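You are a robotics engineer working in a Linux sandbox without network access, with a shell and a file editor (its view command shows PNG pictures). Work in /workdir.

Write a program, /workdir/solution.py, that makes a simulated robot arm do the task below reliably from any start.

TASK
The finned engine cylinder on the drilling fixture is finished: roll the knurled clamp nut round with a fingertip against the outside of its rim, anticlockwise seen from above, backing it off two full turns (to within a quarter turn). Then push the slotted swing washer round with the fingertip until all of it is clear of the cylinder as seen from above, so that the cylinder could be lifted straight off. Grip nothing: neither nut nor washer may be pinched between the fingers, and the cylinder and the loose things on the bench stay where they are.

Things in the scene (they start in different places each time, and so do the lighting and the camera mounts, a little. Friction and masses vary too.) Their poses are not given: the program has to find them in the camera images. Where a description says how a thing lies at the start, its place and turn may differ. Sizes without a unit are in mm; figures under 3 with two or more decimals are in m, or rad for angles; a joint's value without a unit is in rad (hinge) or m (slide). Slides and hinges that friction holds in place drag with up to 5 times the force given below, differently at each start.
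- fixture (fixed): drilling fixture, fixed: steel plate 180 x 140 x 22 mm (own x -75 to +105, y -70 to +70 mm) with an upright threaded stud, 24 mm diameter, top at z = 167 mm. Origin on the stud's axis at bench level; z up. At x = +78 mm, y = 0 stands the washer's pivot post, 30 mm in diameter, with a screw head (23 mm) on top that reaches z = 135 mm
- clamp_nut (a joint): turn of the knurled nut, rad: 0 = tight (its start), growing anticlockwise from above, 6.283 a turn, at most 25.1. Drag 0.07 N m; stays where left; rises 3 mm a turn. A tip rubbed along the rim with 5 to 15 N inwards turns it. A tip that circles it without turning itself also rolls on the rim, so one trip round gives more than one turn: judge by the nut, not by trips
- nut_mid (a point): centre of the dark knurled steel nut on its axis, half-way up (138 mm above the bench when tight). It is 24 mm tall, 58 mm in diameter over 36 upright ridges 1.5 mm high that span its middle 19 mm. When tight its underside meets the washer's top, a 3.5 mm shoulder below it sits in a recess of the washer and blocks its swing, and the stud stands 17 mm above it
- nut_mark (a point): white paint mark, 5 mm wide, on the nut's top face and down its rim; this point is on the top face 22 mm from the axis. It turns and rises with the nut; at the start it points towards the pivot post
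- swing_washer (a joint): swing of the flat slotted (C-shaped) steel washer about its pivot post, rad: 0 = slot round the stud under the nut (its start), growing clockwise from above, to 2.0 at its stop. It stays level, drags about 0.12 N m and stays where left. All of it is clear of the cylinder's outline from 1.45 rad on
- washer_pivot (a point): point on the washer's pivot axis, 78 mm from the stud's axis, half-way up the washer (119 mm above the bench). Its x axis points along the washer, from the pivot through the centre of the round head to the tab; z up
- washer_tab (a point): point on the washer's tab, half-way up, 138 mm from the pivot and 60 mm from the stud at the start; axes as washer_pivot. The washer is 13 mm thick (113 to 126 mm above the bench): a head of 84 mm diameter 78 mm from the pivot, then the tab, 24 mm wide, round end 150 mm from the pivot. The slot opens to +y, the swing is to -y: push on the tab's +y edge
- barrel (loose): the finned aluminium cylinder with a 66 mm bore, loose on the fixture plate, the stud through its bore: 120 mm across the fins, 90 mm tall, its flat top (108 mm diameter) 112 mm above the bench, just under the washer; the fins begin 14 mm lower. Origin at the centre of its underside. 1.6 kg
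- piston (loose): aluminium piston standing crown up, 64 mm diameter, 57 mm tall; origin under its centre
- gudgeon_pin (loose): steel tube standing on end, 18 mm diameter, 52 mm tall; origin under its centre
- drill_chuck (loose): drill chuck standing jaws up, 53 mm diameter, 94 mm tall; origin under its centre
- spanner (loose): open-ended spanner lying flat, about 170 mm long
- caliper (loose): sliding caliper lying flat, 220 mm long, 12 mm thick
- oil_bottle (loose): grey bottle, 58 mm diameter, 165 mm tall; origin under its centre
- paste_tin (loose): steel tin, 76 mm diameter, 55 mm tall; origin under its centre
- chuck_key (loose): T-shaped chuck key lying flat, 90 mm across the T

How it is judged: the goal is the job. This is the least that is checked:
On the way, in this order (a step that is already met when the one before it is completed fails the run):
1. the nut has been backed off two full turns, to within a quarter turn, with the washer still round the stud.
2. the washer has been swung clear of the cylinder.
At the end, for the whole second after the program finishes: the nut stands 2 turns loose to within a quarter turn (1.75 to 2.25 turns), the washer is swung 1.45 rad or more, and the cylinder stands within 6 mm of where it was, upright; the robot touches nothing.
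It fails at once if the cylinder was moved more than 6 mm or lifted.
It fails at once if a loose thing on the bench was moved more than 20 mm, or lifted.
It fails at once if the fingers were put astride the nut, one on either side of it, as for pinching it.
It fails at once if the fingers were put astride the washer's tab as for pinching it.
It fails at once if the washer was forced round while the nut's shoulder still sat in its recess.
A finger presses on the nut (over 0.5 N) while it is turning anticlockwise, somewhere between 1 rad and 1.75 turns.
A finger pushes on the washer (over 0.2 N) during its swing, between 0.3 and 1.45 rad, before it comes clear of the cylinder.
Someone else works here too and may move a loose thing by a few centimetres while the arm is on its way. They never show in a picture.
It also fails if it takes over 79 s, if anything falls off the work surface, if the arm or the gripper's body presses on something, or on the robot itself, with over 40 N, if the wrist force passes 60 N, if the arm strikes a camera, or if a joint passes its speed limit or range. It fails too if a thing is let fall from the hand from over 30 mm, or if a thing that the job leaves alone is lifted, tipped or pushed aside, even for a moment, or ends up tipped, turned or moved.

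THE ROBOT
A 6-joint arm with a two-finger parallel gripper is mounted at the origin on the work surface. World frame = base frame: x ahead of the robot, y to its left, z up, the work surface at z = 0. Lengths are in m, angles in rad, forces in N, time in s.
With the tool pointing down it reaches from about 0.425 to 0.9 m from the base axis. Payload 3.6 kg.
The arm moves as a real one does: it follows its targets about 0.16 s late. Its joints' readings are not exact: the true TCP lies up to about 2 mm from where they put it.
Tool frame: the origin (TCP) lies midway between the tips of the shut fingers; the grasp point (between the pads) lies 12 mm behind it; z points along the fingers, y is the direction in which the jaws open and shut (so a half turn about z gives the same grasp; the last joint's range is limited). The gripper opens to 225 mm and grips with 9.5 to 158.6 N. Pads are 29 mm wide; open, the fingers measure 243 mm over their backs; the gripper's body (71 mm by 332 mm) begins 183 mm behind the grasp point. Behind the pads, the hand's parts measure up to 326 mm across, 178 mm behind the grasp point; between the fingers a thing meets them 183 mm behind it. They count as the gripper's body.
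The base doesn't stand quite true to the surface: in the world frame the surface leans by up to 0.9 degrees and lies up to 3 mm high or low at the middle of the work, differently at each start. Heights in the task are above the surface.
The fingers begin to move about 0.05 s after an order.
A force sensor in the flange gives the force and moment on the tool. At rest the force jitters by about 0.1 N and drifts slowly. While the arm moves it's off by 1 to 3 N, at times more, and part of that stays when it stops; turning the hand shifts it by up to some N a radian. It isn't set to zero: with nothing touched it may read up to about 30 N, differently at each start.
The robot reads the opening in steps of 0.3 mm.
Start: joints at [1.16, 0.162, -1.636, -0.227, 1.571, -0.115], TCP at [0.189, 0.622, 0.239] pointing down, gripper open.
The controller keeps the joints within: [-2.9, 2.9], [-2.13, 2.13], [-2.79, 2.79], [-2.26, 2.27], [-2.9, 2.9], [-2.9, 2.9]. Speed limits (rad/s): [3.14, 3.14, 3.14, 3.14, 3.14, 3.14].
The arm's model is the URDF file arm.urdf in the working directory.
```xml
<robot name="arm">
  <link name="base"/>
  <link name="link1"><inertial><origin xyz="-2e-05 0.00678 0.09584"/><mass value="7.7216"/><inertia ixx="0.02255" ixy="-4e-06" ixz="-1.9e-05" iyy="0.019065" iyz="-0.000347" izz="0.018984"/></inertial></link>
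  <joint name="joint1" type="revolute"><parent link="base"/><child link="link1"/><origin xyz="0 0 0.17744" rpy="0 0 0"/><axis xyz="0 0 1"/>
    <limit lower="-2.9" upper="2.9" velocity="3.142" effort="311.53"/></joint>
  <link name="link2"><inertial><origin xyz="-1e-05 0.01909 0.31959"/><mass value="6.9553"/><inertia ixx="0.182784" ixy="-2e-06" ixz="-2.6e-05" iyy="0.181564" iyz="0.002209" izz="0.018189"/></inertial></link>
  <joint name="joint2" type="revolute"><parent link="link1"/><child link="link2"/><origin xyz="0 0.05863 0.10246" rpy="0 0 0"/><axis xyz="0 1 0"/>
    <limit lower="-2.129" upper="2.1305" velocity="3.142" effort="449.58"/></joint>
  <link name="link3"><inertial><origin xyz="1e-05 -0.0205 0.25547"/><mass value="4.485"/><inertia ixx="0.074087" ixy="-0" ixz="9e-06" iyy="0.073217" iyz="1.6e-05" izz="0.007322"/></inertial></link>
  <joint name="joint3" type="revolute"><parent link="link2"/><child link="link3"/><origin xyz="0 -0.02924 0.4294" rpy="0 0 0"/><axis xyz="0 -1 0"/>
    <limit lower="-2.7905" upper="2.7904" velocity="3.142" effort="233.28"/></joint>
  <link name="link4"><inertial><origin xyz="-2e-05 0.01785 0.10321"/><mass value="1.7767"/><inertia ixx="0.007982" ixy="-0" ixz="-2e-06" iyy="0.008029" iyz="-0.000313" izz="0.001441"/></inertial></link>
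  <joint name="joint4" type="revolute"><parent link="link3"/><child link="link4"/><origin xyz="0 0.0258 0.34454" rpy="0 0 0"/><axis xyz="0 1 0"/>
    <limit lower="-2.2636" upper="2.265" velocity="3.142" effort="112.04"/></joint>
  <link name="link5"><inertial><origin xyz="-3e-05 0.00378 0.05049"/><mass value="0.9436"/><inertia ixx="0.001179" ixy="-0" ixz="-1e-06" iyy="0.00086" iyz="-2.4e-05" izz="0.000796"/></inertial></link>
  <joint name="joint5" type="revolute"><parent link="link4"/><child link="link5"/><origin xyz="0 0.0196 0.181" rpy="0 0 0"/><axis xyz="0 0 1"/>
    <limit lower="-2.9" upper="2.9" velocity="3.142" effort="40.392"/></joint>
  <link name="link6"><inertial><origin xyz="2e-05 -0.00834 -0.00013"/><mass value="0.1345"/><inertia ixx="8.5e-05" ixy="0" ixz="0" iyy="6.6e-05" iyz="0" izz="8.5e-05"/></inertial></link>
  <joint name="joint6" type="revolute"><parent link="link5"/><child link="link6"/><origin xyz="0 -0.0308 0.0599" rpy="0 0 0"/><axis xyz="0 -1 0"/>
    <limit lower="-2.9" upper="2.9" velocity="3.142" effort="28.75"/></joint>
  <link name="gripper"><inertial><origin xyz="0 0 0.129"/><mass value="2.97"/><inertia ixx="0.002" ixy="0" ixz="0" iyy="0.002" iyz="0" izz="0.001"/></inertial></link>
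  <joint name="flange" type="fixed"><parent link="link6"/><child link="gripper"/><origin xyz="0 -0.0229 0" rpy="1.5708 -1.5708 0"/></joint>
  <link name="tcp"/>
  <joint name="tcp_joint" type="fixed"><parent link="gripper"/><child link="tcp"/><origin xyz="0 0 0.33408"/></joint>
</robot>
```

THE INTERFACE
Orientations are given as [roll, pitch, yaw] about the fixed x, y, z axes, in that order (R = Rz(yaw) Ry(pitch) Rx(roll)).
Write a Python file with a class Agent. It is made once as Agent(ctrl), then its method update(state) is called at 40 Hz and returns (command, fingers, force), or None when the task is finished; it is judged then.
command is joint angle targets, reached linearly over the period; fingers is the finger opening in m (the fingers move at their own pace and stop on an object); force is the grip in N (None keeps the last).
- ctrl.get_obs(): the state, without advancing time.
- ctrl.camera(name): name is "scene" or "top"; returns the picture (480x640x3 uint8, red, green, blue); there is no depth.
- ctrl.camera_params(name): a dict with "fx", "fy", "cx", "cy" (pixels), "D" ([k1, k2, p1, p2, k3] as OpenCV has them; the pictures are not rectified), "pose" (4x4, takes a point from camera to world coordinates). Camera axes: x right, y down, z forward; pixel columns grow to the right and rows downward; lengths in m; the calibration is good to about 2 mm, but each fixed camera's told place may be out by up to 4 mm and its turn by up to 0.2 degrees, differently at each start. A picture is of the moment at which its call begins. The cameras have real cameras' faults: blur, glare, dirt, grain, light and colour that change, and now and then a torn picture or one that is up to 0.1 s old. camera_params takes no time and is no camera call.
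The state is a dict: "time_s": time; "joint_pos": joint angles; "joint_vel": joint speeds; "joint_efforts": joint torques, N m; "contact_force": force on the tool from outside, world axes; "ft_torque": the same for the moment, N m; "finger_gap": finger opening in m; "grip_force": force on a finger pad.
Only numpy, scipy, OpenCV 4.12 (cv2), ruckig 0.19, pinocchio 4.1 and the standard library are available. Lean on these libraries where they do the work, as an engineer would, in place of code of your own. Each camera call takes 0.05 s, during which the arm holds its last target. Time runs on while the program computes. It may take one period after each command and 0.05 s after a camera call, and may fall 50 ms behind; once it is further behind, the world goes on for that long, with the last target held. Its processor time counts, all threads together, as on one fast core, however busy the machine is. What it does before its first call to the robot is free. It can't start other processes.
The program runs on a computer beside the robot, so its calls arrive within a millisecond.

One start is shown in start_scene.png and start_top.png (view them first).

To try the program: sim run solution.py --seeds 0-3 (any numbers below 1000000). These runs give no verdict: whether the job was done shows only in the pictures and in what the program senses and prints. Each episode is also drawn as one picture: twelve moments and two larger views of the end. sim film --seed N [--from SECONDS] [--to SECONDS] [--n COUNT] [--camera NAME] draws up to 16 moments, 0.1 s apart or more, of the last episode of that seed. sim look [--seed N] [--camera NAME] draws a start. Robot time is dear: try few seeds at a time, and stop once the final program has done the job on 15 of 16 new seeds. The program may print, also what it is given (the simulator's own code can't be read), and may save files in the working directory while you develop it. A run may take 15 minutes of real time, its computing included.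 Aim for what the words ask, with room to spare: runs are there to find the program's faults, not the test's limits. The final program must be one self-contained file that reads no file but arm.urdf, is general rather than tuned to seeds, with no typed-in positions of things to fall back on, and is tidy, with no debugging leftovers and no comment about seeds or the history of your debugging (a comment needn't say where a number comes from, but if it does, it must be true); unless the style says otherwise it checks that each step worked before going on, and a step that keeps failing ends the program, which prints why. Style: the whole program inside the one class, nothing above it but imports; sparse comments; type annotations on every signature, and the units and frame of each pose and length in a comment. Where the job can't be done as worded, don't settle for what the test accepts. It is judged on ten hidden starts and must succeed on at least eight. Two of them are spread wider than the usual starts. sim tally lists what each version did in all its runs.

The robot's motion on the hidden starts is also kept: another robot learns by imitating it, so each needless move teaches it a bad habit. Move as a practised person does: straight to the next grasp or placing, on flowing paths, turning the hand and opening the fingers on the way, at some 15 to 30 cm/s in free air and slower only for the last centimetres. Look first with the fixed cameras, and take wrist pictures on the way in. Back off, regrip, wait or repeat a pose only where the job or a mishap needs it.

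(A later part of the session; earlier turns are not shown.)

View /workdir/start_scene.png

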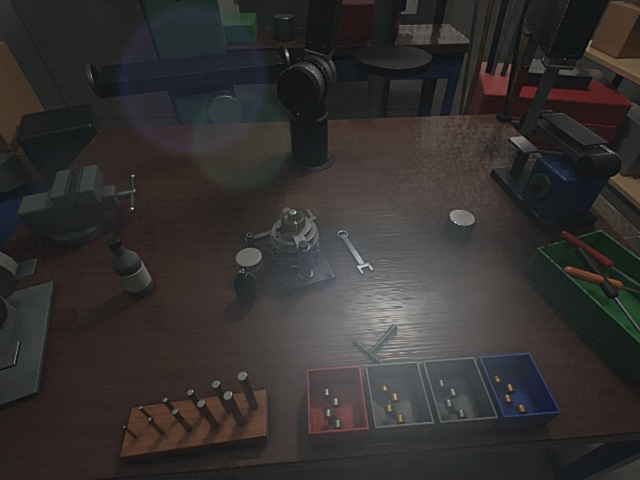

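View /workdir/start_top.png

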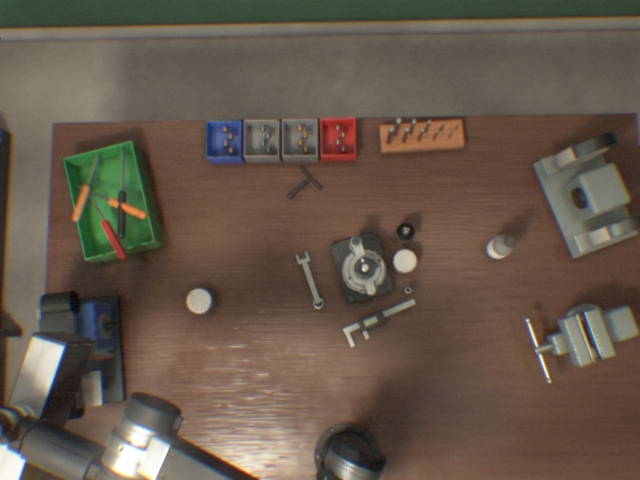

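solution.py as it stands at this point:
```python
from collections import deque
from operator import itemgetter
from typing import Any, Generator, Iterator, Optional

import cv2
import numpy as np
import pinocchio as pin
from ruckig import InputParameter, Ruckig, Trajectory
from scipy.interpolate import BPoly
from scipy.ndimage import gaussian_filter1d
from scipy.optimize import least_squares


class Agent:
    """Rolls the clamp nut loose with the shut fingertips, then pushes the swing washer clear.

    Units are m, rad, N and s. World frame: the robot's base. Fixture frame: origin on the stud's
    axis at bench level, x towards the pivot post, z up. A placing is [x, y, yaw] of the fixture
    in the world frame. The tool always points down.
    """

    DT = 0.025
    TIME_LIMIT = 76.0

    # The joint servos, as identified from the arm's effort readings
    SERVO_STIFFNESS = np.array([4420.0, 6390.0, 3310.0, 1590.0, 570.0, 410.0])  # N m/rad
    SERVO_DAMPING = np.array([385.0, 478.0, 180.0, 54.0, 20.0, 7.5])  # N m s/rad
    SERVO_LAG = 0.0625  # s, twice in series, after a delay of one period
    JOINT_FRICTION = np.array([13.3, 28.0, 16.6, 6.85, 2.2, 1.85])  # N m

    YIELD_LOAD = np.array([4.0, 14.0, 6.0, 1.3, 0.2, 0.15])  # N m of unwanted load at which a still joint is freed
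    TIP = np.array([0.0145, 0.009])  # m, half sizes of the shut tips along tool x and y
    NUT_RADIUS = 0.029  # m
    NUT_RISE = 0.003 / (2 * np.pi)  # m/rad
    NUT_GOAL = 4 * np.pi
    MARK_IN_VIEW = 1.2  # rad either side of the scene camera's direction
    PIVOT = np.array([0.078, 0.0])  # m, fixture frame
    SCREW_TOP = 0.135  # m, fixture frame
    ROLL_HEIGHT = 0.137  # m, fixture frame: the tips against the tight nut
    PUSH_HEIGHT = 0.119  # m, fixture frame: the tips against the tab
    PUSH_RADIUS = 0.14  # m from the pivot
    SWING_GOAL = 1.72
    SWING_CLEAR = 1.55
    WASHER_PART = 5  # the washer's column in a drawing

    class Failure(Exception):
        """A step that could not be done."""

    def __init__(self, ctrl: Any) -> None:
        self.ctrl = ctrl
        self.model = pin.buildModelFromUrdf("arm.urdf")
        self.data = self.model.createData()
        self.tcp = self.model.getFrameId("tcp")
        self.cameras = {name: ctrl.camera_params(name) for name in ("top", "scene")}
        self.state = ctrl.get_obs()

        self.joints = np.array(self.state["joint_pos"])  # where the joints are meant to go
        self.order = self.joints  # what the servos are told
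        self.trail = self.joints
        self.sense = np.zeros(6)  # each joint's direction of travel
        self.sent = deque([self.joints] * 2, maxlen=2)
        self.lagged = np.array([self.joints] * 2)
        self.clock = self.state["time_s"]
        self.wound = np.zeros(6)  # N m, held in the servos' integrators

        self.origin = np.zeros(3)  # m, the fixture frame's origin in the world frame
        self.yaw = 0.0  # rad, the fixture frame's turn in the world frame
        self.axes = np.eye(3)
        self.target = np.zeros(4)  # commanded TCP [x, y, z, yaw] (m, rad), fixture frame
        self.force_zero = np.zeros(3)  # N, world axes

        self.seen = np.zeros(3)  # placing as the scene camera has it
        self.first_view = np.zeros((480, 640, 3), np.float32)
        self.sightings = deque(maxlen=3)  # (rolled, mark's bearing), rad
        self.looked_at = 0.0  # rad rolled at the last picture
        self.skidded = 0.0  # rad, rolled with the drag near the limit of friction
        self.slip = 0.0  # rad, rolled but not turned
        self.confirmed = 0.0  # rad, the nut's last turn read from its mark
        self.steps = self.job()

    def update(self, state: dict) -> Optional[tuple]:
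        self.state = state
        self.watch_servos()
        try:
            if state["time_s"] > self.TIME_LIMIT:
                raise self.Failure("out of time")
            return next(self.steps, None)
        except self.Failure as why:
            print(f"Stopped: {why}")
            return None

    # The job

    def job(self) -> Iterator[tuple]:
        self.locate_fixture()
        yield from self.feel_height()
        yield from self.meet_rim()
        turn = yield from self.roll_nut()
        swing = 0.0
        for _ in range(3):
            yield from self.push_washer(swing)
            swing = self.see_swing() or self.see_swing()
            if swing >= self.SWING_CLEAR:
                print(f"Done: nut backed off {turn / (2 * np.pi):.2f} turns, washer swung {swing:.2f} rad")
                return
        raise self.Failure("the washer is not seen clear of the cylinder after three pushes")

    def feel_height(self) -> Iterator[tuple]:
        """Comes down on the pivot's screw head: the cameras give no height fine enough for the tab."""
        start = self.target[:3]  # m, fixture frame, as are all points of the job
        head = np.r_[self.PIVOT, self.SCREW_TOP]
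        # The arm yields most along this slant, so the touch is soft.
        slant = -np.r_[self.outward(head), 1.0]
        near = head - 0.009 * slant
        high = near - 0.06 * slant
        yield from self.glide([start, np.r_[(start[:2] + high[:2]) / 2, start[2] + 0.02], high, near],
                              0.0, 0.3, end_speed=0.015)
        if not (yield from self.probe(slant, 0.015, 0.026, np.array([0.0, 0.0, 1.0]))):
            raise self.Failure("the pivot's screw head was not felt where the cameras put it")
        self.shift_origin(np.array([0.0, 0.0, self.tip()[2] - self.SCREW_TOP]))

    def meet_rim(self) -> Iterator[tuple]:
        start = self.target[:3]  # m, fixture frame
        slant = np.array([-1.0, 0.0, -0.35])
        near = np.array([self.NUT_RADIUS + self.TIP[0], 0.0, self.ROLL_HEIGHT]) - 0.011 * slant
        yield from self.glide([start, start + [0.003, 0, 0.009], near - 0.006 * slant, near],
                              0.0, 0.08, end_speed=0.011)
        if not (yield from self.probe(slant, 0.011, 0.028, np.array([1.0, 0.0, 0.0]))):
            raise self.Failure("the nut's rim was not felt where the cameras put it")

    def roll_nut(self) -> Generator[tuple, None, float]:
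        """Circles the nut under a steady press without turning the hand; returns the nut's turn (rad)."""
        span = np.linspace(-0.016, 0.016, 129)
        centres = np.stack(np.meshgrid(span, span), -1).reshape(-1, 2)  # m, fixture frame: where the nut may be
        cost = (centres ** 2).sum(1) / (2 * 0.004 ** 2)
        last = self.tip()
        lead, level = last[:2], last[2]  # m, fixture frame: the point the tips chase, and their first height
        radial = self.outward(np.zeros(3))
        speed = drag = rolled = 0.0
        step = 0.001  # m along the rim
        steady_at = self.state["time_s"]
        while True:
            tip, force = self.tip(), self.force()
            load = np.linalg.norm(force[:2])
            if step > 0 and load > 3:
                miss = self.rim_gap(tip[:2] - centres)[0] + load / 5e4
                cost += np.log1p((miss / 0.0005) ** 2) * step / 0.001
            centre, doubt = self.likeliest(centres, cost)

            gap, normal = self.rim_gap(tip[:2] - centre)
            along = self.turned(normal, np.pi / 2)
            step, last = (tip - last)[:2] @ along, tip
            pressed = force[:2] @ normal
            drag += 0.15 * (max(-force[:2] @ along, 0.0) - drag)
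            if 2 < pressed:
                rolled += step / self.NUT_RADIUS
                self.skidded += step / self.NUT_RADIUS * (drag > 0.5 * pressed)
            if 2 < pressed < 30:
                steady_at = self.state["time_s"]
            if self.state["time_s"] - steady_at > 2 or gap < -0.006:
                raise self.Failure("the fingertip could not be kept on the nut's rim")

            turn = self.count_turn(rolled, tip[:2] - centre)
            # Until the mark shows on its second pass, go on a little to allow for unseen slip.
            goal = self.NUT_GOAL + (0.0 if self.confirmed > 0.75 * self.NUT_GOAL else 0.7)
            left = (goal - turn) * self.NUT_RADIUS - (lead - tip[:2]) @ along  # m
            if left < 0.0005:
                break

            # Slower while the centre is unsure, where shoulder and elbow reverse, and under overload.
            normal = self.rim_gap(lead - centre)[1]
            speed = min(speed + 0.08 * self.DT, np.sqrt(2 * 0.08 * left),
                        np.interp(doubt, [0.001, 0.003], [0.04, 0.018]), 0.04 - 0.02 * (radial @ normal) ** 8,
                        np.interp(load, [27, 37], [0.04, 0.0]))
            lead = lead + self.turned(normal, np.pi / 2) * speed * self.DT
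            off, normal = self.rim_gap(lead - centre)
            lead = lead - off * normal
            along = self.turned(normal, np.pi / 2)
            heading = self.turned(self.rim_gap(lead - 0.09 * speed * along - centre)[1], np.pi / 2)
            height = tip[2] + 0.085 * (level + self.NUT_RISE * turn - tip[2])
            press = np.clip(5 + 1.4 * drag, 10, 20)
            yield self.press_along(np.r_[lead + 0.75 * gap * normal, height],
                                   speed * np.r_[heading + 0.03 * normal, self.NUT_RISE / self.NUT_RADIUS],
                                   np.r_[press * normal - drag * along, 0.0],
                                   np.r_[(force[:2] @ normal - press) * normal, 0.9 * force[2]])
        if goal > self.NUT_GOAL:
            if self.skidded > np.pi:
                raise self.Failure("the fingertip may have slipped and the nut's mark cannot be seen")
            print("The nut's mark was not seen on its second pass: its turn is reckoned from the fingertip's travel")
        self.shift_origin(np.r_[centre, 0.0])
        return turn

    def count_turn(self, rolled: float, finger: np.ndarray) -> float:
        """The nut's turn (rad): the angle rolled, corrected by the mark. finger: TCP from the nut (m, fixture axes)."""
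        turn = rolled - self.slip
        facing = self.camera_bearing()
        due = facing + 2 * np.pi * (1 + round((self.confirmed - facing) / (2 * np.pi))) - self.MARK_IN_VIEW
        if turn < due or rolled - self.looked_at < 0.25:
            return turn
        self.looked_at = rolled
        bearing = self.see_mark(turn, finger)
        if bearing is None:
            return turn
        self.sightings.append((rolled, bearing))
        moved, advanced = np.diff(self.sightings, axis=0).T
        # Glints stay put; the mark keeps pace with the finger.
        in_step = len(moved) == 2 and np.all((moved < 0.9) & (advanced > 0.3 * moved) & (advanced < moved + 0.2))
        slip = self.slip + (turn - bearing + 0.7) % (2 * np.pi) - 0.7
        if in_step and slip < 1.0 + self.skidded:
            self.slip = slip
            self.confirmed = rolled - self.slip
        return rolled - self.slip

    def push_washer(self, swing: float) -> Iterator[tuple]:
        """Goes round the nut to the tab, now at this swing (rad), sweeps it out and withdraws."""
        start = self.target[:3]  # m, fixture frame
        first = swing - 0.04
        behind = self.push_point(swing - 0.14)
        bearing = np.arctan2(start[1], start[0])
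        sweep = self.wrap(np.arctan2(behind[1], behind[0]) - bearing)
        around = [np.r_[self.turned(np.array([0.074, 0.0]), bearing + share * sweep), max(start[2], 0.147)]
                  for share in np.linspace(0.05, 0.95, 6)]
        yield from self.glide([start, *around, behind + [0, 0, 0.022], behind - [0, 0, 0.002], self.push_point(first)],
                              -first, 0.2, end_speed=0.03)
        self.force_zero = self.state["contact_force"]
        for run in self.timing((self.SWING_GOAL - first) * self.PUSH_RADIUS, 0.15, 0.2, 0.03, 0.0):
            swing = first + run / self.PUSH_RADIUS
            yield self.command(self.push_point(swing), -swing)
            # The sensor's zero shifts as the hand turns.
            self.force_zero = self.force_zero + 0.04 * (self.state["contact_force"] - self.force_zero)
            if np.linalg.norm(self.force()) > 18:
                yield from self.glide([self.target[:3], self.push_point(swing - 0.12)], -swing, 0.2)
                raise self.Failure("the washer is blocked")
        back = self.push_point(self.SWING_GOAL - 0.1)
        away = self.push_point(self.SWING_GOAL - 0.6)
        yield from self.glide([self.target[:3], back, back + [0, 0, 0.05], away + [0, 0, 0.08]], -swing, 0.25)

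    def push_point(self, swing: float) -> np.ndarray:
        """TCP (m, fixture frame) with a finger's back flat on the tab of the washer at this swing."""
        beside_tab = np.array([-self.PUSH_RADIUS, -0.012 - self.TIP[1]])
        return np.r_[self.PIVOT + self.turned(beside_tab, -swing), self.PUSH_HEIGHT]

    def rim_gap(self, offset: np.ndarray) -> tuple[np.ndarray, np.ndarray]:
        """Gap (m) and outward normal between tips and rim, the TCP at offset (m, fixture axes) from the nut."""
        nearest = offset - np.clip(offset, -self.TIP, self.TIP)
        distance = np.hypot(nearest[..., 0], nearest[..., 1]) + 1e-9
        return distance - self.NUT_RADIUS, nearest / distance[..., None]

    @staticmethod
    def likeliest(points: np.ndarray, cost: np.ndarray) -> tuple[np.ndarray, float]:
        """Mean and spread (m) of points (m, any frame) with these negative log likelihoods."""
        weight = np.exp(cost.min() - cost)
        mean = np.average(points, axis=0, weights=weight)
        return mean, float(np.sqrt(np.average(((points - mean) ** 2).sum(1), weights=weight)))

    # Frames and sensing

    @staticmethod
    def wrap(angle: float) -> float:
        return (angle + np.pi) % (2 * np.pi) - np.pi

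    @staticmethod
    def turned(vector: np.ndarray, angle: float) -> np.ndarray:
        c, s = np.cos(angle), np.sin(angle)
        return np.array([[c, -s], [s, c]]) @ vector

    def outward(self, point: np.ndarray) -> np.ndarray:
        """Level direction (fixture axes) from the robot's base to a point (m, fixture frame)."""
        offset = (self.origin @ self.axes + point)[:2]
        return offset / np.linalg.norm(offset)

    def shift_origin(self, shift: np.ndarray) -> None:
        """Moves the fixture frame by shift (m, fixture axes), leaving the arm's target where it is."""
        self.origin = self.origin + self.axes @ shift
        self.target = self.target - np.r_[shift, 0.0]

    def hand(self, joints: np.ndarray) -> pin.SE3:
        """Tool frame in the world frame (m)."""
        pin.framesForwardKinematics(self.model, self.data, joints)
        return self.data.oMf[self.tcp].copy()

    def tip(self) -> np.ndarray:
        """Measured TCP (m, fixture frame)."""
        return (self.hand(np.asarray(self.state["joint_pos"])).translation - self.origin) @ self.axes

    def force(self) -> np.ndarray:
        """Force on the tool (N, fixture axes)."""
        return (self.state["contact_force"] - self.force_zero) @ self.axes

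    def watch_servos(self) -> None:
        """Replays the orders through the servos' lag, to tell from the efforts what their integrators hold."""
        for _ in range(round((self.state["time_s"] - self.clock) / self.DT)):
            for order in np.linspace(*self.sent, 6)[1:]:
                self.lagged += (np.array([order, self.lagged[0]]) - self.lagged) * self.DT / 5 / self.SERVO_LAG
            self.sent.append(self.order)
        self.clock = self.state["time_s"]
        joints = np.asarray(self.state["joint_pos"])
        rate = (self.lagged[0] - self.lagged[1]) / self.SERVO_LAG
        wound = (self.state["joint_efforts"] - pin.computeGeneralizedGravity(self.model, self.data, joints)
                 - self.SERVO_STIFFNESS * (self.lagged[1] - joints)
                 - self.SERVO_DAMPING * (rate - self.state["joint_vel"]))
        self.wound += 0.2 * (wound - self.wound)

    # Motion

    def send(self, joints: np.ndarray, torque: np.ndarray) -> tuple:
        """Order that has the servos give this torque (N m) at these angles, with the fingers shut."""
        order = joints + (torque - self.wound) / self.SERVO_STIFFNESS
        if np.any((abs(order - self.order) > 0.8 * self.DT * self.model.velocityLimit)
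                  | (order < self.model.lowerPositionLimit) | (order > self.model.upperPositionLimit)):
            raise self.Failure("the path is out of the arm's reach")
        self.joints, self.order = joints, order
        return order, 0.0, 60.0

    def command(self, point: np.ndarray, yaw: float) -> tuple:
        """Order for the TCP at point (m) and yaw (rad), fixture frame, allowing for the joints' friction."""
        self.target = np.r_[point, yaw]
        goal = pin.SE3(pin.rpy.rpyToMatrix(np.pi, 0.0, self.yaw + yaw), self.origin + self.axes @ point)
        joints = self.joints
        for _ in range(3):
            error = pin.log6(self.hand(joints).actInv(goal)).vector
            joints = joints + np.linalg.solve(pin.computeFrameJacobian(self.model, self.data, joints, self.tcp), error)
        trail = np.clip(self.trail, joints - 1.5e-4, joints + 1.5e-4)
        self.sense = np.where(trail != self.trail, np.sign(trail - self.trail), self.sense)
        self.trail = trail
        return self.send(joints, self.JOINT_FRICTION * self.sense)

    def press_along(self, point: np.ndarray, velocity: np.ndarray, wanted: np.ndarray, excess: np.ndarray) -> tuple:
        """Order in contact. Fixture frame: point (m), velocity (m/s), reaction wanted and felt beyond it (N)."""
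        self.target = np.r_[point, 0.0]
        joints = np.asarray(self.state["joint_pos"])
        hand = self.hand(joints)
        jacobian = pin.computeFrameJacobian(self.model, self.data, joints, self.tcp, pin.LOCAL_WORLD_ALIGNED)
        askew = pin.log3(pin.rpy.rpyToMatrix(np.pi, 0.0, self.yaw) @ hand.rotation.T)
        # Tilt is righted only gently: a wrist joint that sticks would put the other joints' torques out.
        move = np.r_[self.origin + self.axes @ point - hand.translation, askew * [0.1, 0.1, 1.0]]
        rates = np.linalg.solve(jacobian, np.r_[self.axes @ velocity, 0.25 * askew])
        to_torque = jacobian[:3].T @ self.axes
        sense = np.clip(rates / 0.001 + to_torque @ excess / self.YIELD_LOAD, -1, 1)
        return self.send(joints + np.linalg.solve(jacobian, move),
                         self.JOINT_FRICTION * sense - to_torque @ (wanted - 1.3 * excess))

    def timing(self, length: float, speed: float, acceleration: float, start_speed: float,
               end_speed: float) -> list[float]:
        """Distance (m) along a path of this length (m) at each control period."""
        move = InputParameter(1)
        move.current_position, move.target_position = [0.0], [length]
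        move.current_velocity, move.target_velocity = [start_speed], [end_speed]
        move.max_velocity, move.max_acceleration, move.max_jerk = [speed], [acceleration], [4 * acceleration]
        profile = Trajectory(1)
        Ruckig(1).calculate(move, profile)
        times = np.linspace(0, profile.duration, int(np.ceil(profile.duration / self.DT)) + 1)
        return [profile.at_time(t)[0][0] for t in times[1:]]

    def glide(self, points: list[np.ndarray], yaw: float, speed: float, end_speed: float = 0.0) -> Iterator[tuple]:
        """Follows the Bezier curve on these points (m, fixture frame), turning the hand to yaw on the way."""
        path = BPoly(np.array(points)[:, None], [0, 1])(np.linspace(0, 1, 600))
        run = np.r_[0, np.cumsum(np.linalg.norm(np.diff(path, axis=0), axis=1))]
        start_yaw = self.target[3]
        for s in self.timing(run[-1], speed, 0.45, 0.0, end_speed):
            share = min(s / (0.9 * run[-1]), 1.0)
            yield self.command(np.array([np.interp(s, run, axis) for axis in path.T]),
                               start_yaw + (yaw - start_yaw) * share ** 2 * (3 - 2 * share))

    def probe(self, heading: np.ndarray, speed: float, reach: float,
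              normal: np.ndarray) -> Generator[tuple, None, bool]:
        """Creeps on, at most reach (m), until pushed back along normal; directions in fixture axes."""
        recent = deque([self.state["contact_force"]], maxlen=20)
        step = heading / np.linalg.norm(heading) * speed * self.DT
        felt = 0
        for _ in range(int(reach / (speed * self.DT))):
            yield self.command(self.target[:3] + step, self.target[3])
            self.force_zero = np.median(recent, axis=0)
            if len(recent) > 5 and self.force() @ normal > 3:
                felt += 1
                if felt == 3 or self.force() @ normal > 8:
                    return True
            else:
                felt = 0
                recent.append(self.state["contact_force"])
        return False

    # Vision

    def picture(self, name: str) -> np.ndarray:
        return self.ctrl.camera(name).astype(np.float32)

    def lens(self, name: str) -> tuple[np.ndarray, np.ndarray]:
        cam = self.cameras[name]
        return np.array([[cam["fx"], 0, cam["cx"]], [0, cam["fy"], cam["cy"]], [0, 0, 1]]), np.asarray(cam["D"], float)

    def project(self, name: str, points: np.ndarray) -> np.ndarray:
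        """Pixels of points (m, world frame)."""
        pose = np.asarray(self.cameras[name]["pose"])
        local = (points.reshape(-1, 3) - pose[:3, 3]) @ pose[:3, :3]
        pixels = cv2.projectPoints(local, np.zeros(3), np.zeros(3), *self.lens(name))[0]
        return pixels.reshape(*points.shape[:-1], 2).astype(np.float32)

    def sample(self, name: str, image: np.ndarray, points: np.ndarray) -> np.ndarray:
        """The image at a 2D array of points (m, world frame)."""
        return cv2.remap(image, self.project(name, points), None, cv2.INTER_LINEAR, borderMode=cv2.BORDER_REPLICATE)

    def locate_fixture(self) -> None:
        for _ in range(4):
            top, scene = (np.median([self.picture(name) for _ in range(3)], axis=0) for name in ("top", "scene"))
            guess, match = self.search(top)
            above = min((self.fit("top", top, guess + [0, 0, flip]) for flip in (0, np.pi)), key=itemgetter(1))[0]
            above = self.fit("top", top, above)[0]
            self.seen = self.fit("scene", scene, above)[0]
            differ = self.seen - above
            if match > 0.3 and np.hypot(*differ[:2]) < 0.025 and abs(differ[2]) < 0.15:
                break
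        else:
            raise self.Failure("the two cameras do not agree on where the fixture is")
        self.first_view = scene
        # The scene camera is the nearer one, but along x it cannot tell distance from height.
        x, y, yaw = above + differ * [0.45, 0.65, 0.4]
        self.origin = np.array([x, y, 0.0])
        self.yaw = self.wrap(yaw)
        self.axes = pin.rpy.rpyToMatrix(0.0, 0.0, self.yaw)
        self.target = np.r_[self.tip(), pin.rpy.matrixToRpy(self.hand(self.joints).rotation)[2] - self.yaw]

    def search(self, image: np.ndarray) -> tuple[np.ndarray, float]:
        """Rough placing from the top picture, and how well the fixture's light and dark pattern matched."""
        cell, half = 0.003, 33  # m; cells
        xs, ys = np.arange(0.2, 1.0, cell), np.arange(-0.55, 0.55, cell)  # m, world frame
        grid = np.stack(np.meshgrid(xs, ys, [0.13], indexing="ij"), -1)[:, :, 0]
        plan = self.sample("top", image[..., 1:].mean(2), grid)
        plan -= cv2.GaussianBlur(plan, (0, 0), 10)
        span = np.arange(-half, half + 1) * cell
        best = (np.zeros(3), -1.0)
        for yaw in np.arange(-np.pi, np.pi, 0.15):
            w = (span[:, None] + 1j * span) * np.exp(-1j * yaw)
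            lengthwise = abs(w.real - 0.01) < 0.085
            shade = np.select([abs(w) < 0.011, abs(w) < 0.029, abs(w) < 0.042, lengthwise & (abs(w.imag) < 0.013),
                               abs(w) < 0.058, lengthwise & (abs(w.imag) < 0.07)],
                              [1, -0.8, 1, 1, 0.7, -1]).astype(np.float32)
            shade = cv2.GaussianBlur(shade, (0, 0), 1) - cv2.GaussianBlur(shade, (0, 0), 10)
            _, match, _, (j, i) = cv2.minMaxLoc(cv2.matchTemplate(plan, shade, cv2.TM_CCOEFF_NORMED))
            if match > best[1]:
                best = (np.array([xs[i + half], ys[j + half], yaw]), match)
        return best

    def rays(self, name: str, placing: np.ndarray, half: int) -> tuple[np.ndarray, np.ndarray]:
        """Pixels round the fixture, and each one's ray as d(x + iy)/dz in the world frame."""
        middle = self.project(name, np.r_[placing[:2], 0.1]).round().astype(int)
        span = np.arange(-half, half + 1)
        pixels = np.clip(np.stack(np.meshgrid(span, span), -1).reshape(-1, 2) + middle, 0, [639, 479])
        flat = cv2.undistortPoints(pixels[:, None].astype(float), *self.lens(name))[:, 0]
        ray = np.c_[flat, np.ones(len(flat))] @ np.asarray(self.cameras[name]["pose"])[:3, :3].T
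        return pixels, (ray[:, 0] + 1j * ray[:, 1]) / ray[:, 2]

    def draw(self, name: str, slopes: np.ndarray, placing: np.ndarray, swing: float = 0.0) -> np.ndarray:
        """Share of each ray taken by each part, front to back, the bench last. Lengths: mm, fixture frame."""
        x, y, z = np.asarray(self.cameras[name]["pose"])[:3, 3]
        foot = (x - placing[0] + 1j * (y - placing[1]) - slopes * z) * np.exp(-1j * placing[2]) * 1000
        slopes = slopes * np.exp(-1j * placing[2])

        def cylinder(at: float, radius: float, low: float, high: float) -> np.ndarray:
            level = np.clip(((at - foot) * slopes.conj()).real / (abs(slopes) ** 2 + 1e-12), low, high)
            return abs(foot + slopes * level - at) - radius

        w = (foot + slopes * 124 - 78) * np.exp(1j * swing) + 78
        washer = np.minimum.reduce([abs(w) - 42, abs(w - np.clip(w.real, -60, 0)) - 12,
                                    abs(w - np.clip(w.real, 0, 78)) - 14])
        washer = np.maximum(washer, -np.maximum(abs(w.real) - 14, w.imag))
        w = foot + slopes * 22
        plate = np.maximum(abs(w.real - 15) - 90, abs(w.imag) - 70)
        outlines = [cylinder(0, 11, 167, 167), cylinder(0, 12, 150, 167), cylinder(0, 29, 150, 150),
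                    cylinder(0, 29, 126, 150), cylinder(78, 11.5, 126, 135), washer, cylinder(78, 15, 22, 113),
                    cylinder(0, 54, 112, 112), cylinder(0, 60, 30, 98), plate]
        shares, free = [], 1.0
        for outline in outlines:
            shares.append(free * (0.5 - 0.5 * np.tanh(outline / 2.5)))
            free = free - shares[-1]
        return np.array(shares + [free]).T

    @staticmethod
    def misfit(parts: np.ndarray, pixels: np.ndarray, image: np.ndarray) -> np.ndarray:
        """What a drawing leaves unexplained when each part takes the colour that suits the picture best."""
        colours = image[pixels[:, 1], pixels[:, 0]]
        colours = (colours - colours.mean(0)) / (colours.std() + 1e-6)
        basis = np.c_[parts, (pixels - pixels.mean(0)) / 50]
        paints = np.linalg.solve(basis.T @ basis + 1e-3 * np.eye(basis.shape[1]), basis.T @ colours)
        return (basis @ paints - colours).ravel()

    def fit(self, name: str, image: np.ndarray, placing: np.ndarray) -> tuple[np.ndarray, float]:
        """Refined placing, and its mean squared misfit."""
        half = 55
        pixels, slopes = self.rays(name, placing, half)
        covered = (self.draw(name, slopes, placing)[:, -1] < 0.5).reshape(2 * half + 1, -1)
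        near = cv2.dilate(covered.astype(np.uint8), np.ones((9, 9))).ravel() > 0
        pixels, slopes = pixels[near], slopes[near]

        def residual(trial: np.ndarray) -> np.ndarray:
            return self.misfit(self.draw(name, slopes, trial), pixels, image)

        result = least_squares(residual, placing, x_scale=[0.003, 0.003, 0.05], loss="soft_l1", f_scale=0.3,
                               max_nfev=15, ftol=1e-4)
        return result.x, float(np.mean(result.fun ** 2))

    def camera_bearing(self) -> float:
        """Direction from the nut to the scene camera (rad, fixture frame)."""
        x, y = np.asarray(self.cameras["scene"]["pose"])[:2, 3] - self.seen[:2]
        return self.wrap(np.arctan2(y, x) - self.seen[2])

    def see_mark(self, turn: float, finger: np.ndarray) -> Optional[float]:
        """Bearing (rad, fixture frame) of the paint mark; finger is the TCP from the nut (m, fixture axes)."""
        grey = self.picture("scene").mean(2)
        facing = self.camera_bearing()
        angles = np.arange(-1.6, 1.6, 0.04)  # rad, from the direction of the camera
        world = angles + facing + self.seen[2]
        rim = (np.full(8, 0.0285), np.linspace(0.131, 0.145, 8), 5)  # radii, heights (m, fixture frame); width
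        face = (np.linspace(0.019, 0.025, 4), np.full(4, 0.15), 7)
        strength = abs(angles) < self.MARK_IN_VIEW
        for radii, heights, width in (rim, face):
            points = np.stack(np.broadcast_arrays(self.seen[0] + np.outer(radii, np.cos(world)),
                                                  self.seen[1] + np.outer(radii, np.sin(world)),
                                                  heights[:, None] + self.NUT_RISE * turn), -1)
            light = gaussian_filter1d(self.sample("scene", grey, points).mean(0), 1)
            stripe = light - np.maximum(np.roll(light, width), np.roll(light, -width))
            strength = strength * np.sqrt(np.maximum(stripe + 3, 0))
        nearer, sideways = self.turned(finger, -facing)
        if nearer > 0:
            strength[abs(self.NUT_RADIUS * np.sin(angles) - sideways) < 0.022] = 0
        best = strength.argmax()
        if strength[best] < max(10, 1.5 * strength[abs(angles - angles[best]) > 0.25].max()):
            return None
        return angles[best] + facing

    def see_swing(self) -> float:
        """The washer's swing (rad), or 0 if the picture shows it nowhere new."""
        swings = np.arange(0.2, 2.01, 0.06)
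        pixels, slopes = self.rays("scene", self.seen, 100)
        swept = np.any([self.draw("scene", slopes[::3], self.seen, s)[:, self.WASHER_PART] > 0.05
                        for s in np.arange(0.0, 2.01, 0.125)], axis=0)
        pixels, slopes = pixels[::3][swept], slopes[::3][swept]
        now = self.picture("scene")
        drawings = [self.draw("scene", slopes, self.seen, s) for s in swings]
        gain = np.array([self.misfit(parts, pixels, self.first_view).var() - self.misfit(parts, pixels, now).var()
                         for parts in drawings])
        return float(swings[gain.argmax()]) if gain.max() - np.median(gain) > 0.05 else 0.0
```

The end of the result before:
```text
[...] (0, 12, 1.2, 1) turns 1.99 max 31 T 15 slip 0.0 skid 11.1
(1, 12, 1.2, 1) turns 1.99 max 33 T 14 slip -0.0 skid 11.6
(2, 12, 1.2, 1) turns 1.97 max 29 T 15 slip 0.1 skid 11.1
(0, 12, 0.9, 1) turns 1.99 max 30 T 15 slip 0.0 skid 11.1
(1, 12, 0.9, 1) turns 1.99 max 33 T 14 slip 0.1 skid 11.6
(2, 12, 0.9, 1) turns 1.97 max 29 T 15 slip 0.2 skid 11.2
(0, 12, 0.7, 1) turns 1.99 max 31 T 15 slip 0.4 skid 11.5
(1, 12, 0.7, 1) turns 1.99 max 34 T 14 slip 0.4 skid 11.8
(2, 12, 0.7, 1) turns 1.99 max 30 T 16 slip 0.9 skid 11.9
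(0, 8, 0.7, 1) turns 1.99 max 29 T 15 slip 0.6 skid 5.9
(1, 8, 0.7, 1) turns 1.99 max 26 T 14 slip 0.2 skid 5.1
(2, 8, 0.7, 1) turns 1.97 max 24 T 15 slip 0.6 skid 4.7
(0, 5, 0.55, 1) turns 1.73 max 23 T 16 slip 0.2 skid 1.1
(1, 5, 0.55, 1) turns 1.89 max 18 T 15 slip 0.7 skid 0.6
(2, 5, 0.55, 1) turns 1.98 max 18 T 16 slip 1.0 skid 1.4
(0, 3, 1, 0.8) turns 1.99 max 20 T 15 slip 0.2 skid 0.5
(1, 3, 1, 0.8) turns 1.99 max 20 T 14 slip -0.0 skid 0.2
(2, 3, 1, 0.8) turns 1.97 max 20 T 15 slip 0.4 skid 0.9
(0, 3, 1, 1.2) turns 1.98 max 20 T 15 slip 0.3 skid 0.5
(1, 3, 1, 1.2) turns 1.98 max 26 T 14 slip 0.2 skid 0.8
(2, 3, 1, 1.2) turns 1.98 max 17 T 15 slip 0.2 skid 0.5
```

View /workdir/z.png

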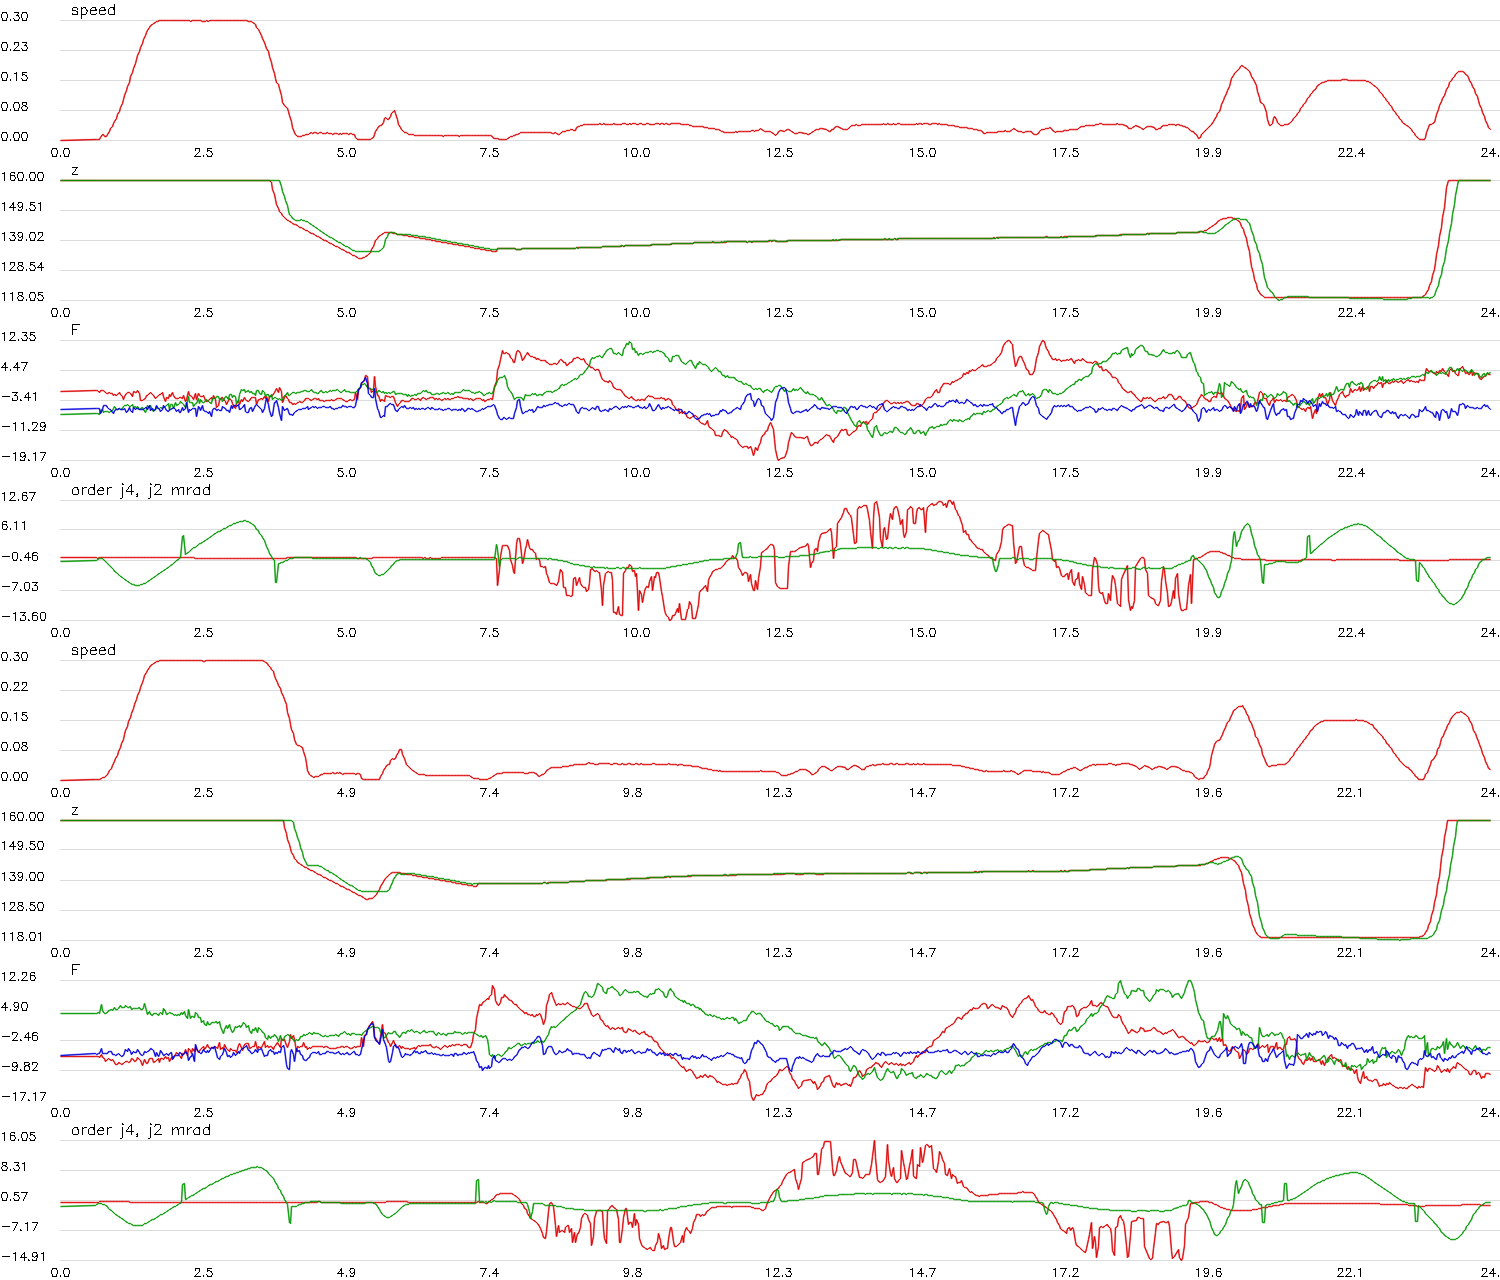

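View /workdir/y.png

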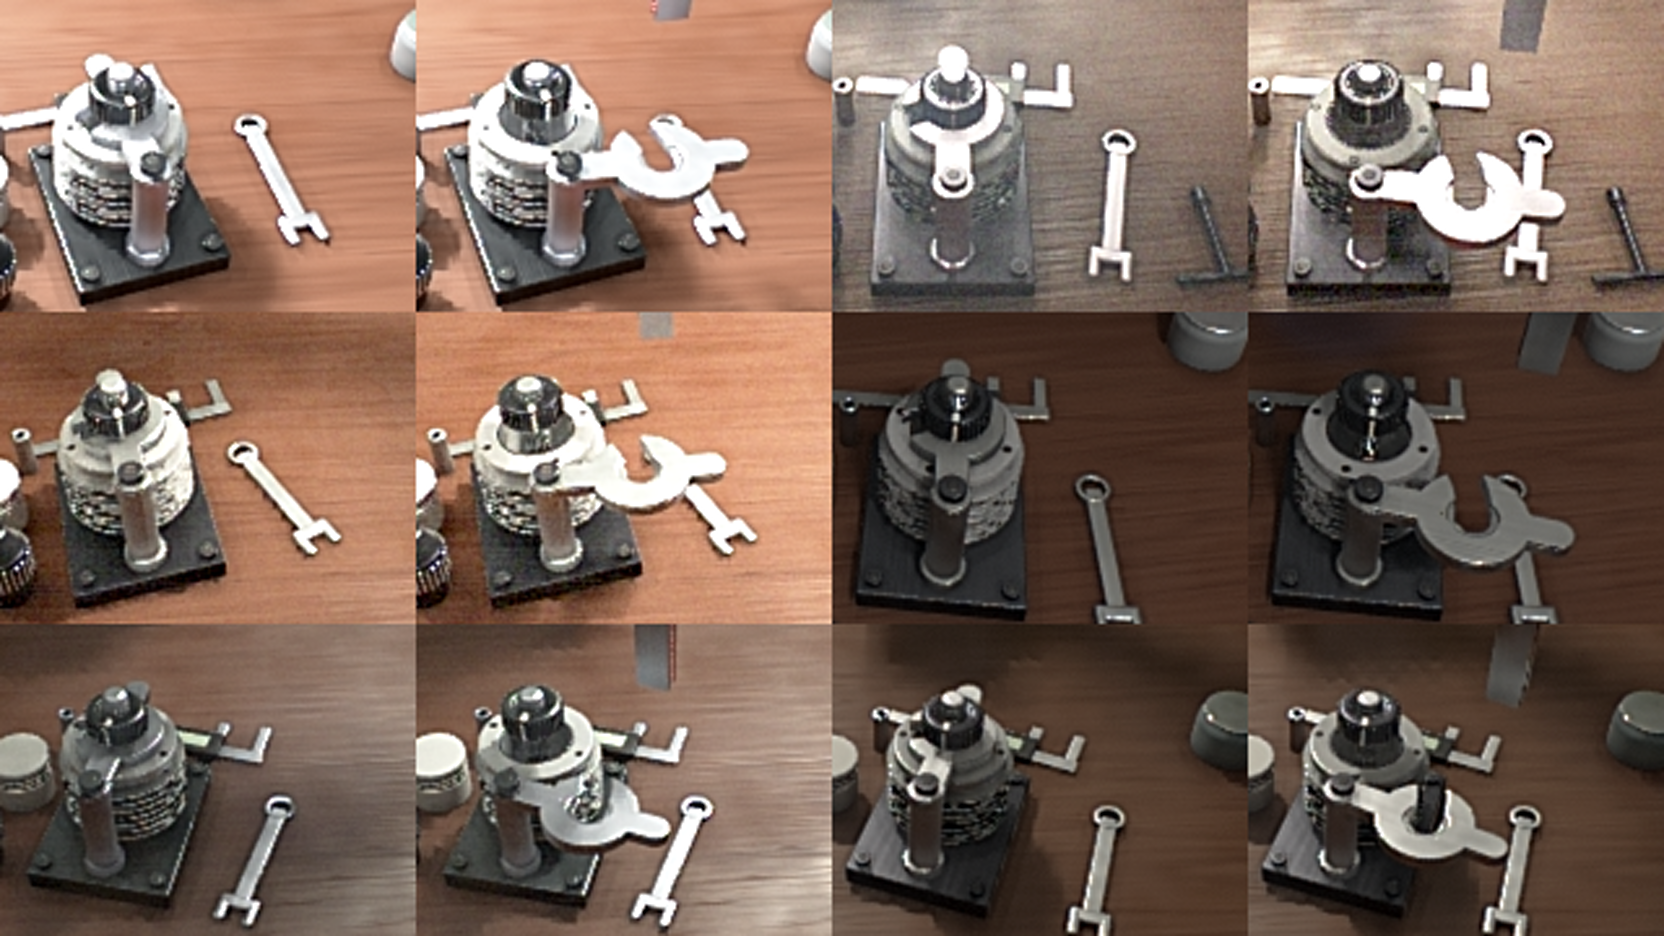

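```bash
cd /workdir; python3 - <<'E'
s=open('solution.py').read()
s=s.replace("press = np.clip(5 + 1.4 * drag, 10, 20)","press = np.interp(drag, [3, 5.5, 12], [10, 15, 20])")
s=s.replace("slip < 1.0 + self.skidded","slip < 1.0 + 2 * self.skidded")
s=s.replace('''            goal = self.NUT_GOAL + (0.0 if self.confirmed > 0.75 * self.NUT_GOAL else 0.7)
''','''            allowance = 0.7 + (min(self.skidded, np.pi) if self.confirmed else 0.0)
            goal = self.NUT_GOAL + (0.0 if self.confirmed > 0.75 * self.NUT_GOAL else allowance)
''')
open('solution.py','w').write(s)
E
OMP_NUM_THREADS=1 python3 osim2.py | cut -c1-80
cat solution.py > dbg2.py; cat >> dbg2.py <<'E'

Sol=Agent
class Agent(Sol):
    def search(s,i):
        r=super().search(i);s.mt=r[1];s.F=[];return r
    def fit(s,*a):
        r=super().fit(*a);s.F.append(r);return r
    def job(s):
        s.locate_fixture();print('LOC t %.1f match %.2f flip %.2f'%(s.ctrl.get_obs()['time_s'],s.mt,max(s.F[0][1],s.F[1][1])/min(s.F[0][1],s.F[1][1])),s.seen.round(2),((s.seen-s.F[2][0])*1e3).round(0));yield from ()
E
sim run dbg2.py --seeds 100-139 | grep -E "LOC|Stop|rror"
```

```text
The nut's mark was not seen on its second pass: its turn is reckoned from the fi
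(0, 12, 1.2, 1) turns 1.99 max 31 T 15 slip 0.0 skid 11.3
(1, 12, 1.2, 1) turns 1.99 max 33 T 14 slip -0.0 skid 11.7
(2, 12, 1.2, 1) turns 1.97 max 29 T 15 slip 0.1 skid 11.7
(0, 12, 0.9, 1) turns 1.99 max 31 T 15 slip 0.0 skid 11.4
(1, 12, 0.9, 1) turns 1.99 max 33 T 14 slip 0.0 skid 11.8
(2, 12, 0.9, 1) turns 1.97 max 29 T 15 slip 0.1 skid 11.8
(0, 12, 0.7, 1) turns 1.98 max 31 T 16 slip 1.0 skid 12.2
(1, 12, 0.7, 1) turns 1.98 max 34 T 14 slip 0.3 skid 11.8
(2, 12, 0.7, 1) turns 1.99 max 30 T 16 slip 0.9 skid 12.5
(0, 8, 0.7, 1) turns 1.99 max 28 T 15 slip 0.2 skid 4.4
(1, 8, 0.7, 1) turns 1.99 max 27 T 14 slip 0.0 skid 2.8
(2, 8, 0.7, 1) turns 1.98 max 24 T 15 slip 0.5 skid 2.5
(0, 5, 0.55, 1) turns 1.82 max 24 T 16 slip 0.2 skid 0.0
(1, 5, 0.55, 1) turns 1.98 max 20 T 14 slip 0.2 skid 0.1
(2, 5, 0.55, 1) turns 1.97 max 20 T 15 slip 0.5 skid 0.1
(0, 3, 1, 0.8) turns 1.99 max 20 T 15 slip 0.2 skid 0.4
(1, 3, 1, 0.8) turns 1.99 max 20 T 14 slip -0.0 skid 0.2
(2, 3, 1, 0.8) turns 1.97 max 21 T 15 slip 0.4 skid 0.9
(0, 3, 1, 1.2) turns 1.98 max 23 T 15 slip 0.3 skid 0.2
(1, 3, 1, 1.2) turns 1.98 max 26 T 14 slip 0.2 skid 0.7
(2, 3, 1, 1.2) turns 1.98 max 17 T 15 slip 0.2 skid 0.5
    LOC t 0.6 match 0.58 flip 1.39 [ 0.64  0.04 -0.37] [4. 7. 5.]
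    LOC t 0.6 match 0.58 flip 1.29 [ 0.49 -0.15  0.07] [ 3.  2. -4.]
    LOC t 0.5 match 0.57 flip 1.47 [0.51 0.1  6.14] [-6. -5. 22.]
    LOC t 0.5 match 0.57 flip 1.60 [ 0.56 -0.06  0.3 ] [  3. -14.  22.]
    LOC t 0.5 match 0.49 flip 1.18 [ 0.65  0.01 -0.3 ] [10.  1. -5.]
    Stopped: the two cameras do not agree on where the fixture is
    LOC t 0.5 match 0.63 flip 1.66 [ 0.55 -0.09 -0.03] [-1.  0.  4.]
    LOC t 0.5 match 0.62 flip 2.09 [ 0.53 -0.04  0.19] [3. 6. 5.]
    LOC t 0.6 match 0.50 flip 1.79 [ 0.55 -0.   -0.13] [ -7.   3. -12.]
    LOC t 0.5 match 0.59 flip 1.51 [ 0.55  0.03 -0.14] [-0. 13. -3.]
    LOC t 0.6 match 0.59 flip 1.52 [ 0.48 -0.06  0.05] [13.  3. 43.]
    LOC t 0.5 match 0.54 flip 1.25 [ 0.58 -0.19  0.12] [-3.  7. -3.]
    LOC t 0.5 match 0.46 flip 1.66 [ 0.62  0.13 -0.4 ] [  2.  -7. -10.]
    LOC t 0.6 match 0.61 flip 1.42 [ 0.48 -0.12  0.24] [-9. -1. 10.]
    LOC t 0.5 match 0.56 flip 1.65 [ 0.57 -0.12  0.15] [ -1.   8. -16.]
    LOC t 0.5 match 0.57 flip 1.02 [ 0.52 -0.06  0.25] [  1.  -4. -11.]
    LOC t 0.5 match 0.59 flip 1.68 [ 0.49 -0.05  0.37] [ 4. -1.  0.]
    LOC t 0.5 match 0.57 flip 1.25 [ 0.55 -0.06  0.28] [-2. -4.  5.]
    LOC t 0.5 match 0.55 flip 1.39 [ 0.57  0.04 -0.23] [ 3. -6.  4.]
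    LOC t 0.5 match 0.56 flip 1.53 [ 0.51  0.03 -0.29] [-1. -8. -1.]
    LOC t 0.5 match 0.61 flip 1.46 [ 0.57 -0.05  0.13] [ 3.  5. -7.]
    LOC t 0.6 match 0.60 flip 1.29 [ 0.59 -0.16  0.05] [ 4.  9. -9.]
    LOC t 0.5 match 0.53 flip 1.59 [ 0.48 -0.1  -0.24] [  8.   2. -14.]
    LOC t 0.5 match 0.48 flip 1.37 [ 0.6  -0.2  -0.23] [-7. -5. 13.]
    LOC t 0.5 match 0.54 flip 1.33 [0.54 0.01 0.13] [-7.  6.  5.]
    LOC t 0.5 match 0.58 flip 1.98 [ 0.53 -0.07 -0.26] [ 5. -3. -4.]
    LOC t 0.6 match 0.54 flip 1.85 [0.51 0.05 0.36] [ -1.   7. -20.]
    LOC t 0.5 match 0.53 flip 1.56 [ 0.52 -0.14  0.34] [-4. -2. 18.]
    LOC t 0.6 match 0.55 flip 1.91 [ 0.58  0.09 -0.07] [4. 2. 0.]
    LOC t 0.5 match 0.51 flip 1.38 [ 0.56 -0.16  0.04] [ 4. -4. -2.]
    LOC t 0.5 match 0.63 flip 1.92 [ 0.47 -0.09 -0.11] [ -5.  -5. -39.]
    LOC t 0.5 match 0.55 flip 1.82 [ 0.55 -0.05 -0.27] [10.  3.  0.]
    LOC t 0.5 match 0.51 flip 2.28 [ 0.56 -0.06  0.3 ] [ -7.  -2. -12.]
    LOC t 0.6 match 0.59 flip 1.65 [ 0.6  -0.02  0.06] [ 2. -1.  2.]
    LOC t 0.5 match 0.56 flip 1.13 [ 0.61 -0.13  0.27] [ 4.  7. 34.]
    LOC t 0.6 match 0.47 flip 1.97 [ 0.58 -0.18  0.38] [  1.   5. -20.]
    LOC t 0.6 match 0.50 flip 2.06 [ 0.61 -0.19 -0.1 ] [ 4. -5.  0.]
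    LOC t 0.5 match 0.63 flip 1.55 [0.52 0.01 0.1 ] [-2. -5. -3.]
    LOC t 0.5 match 0.60 flip 1.34 [0.63 0.07 0.34] [  0.  -1. -20.]
    LOC t 0.6 match 0.51 flip 1.32 [0.53 0.01 5.93] [-10.   5. -14.]
```

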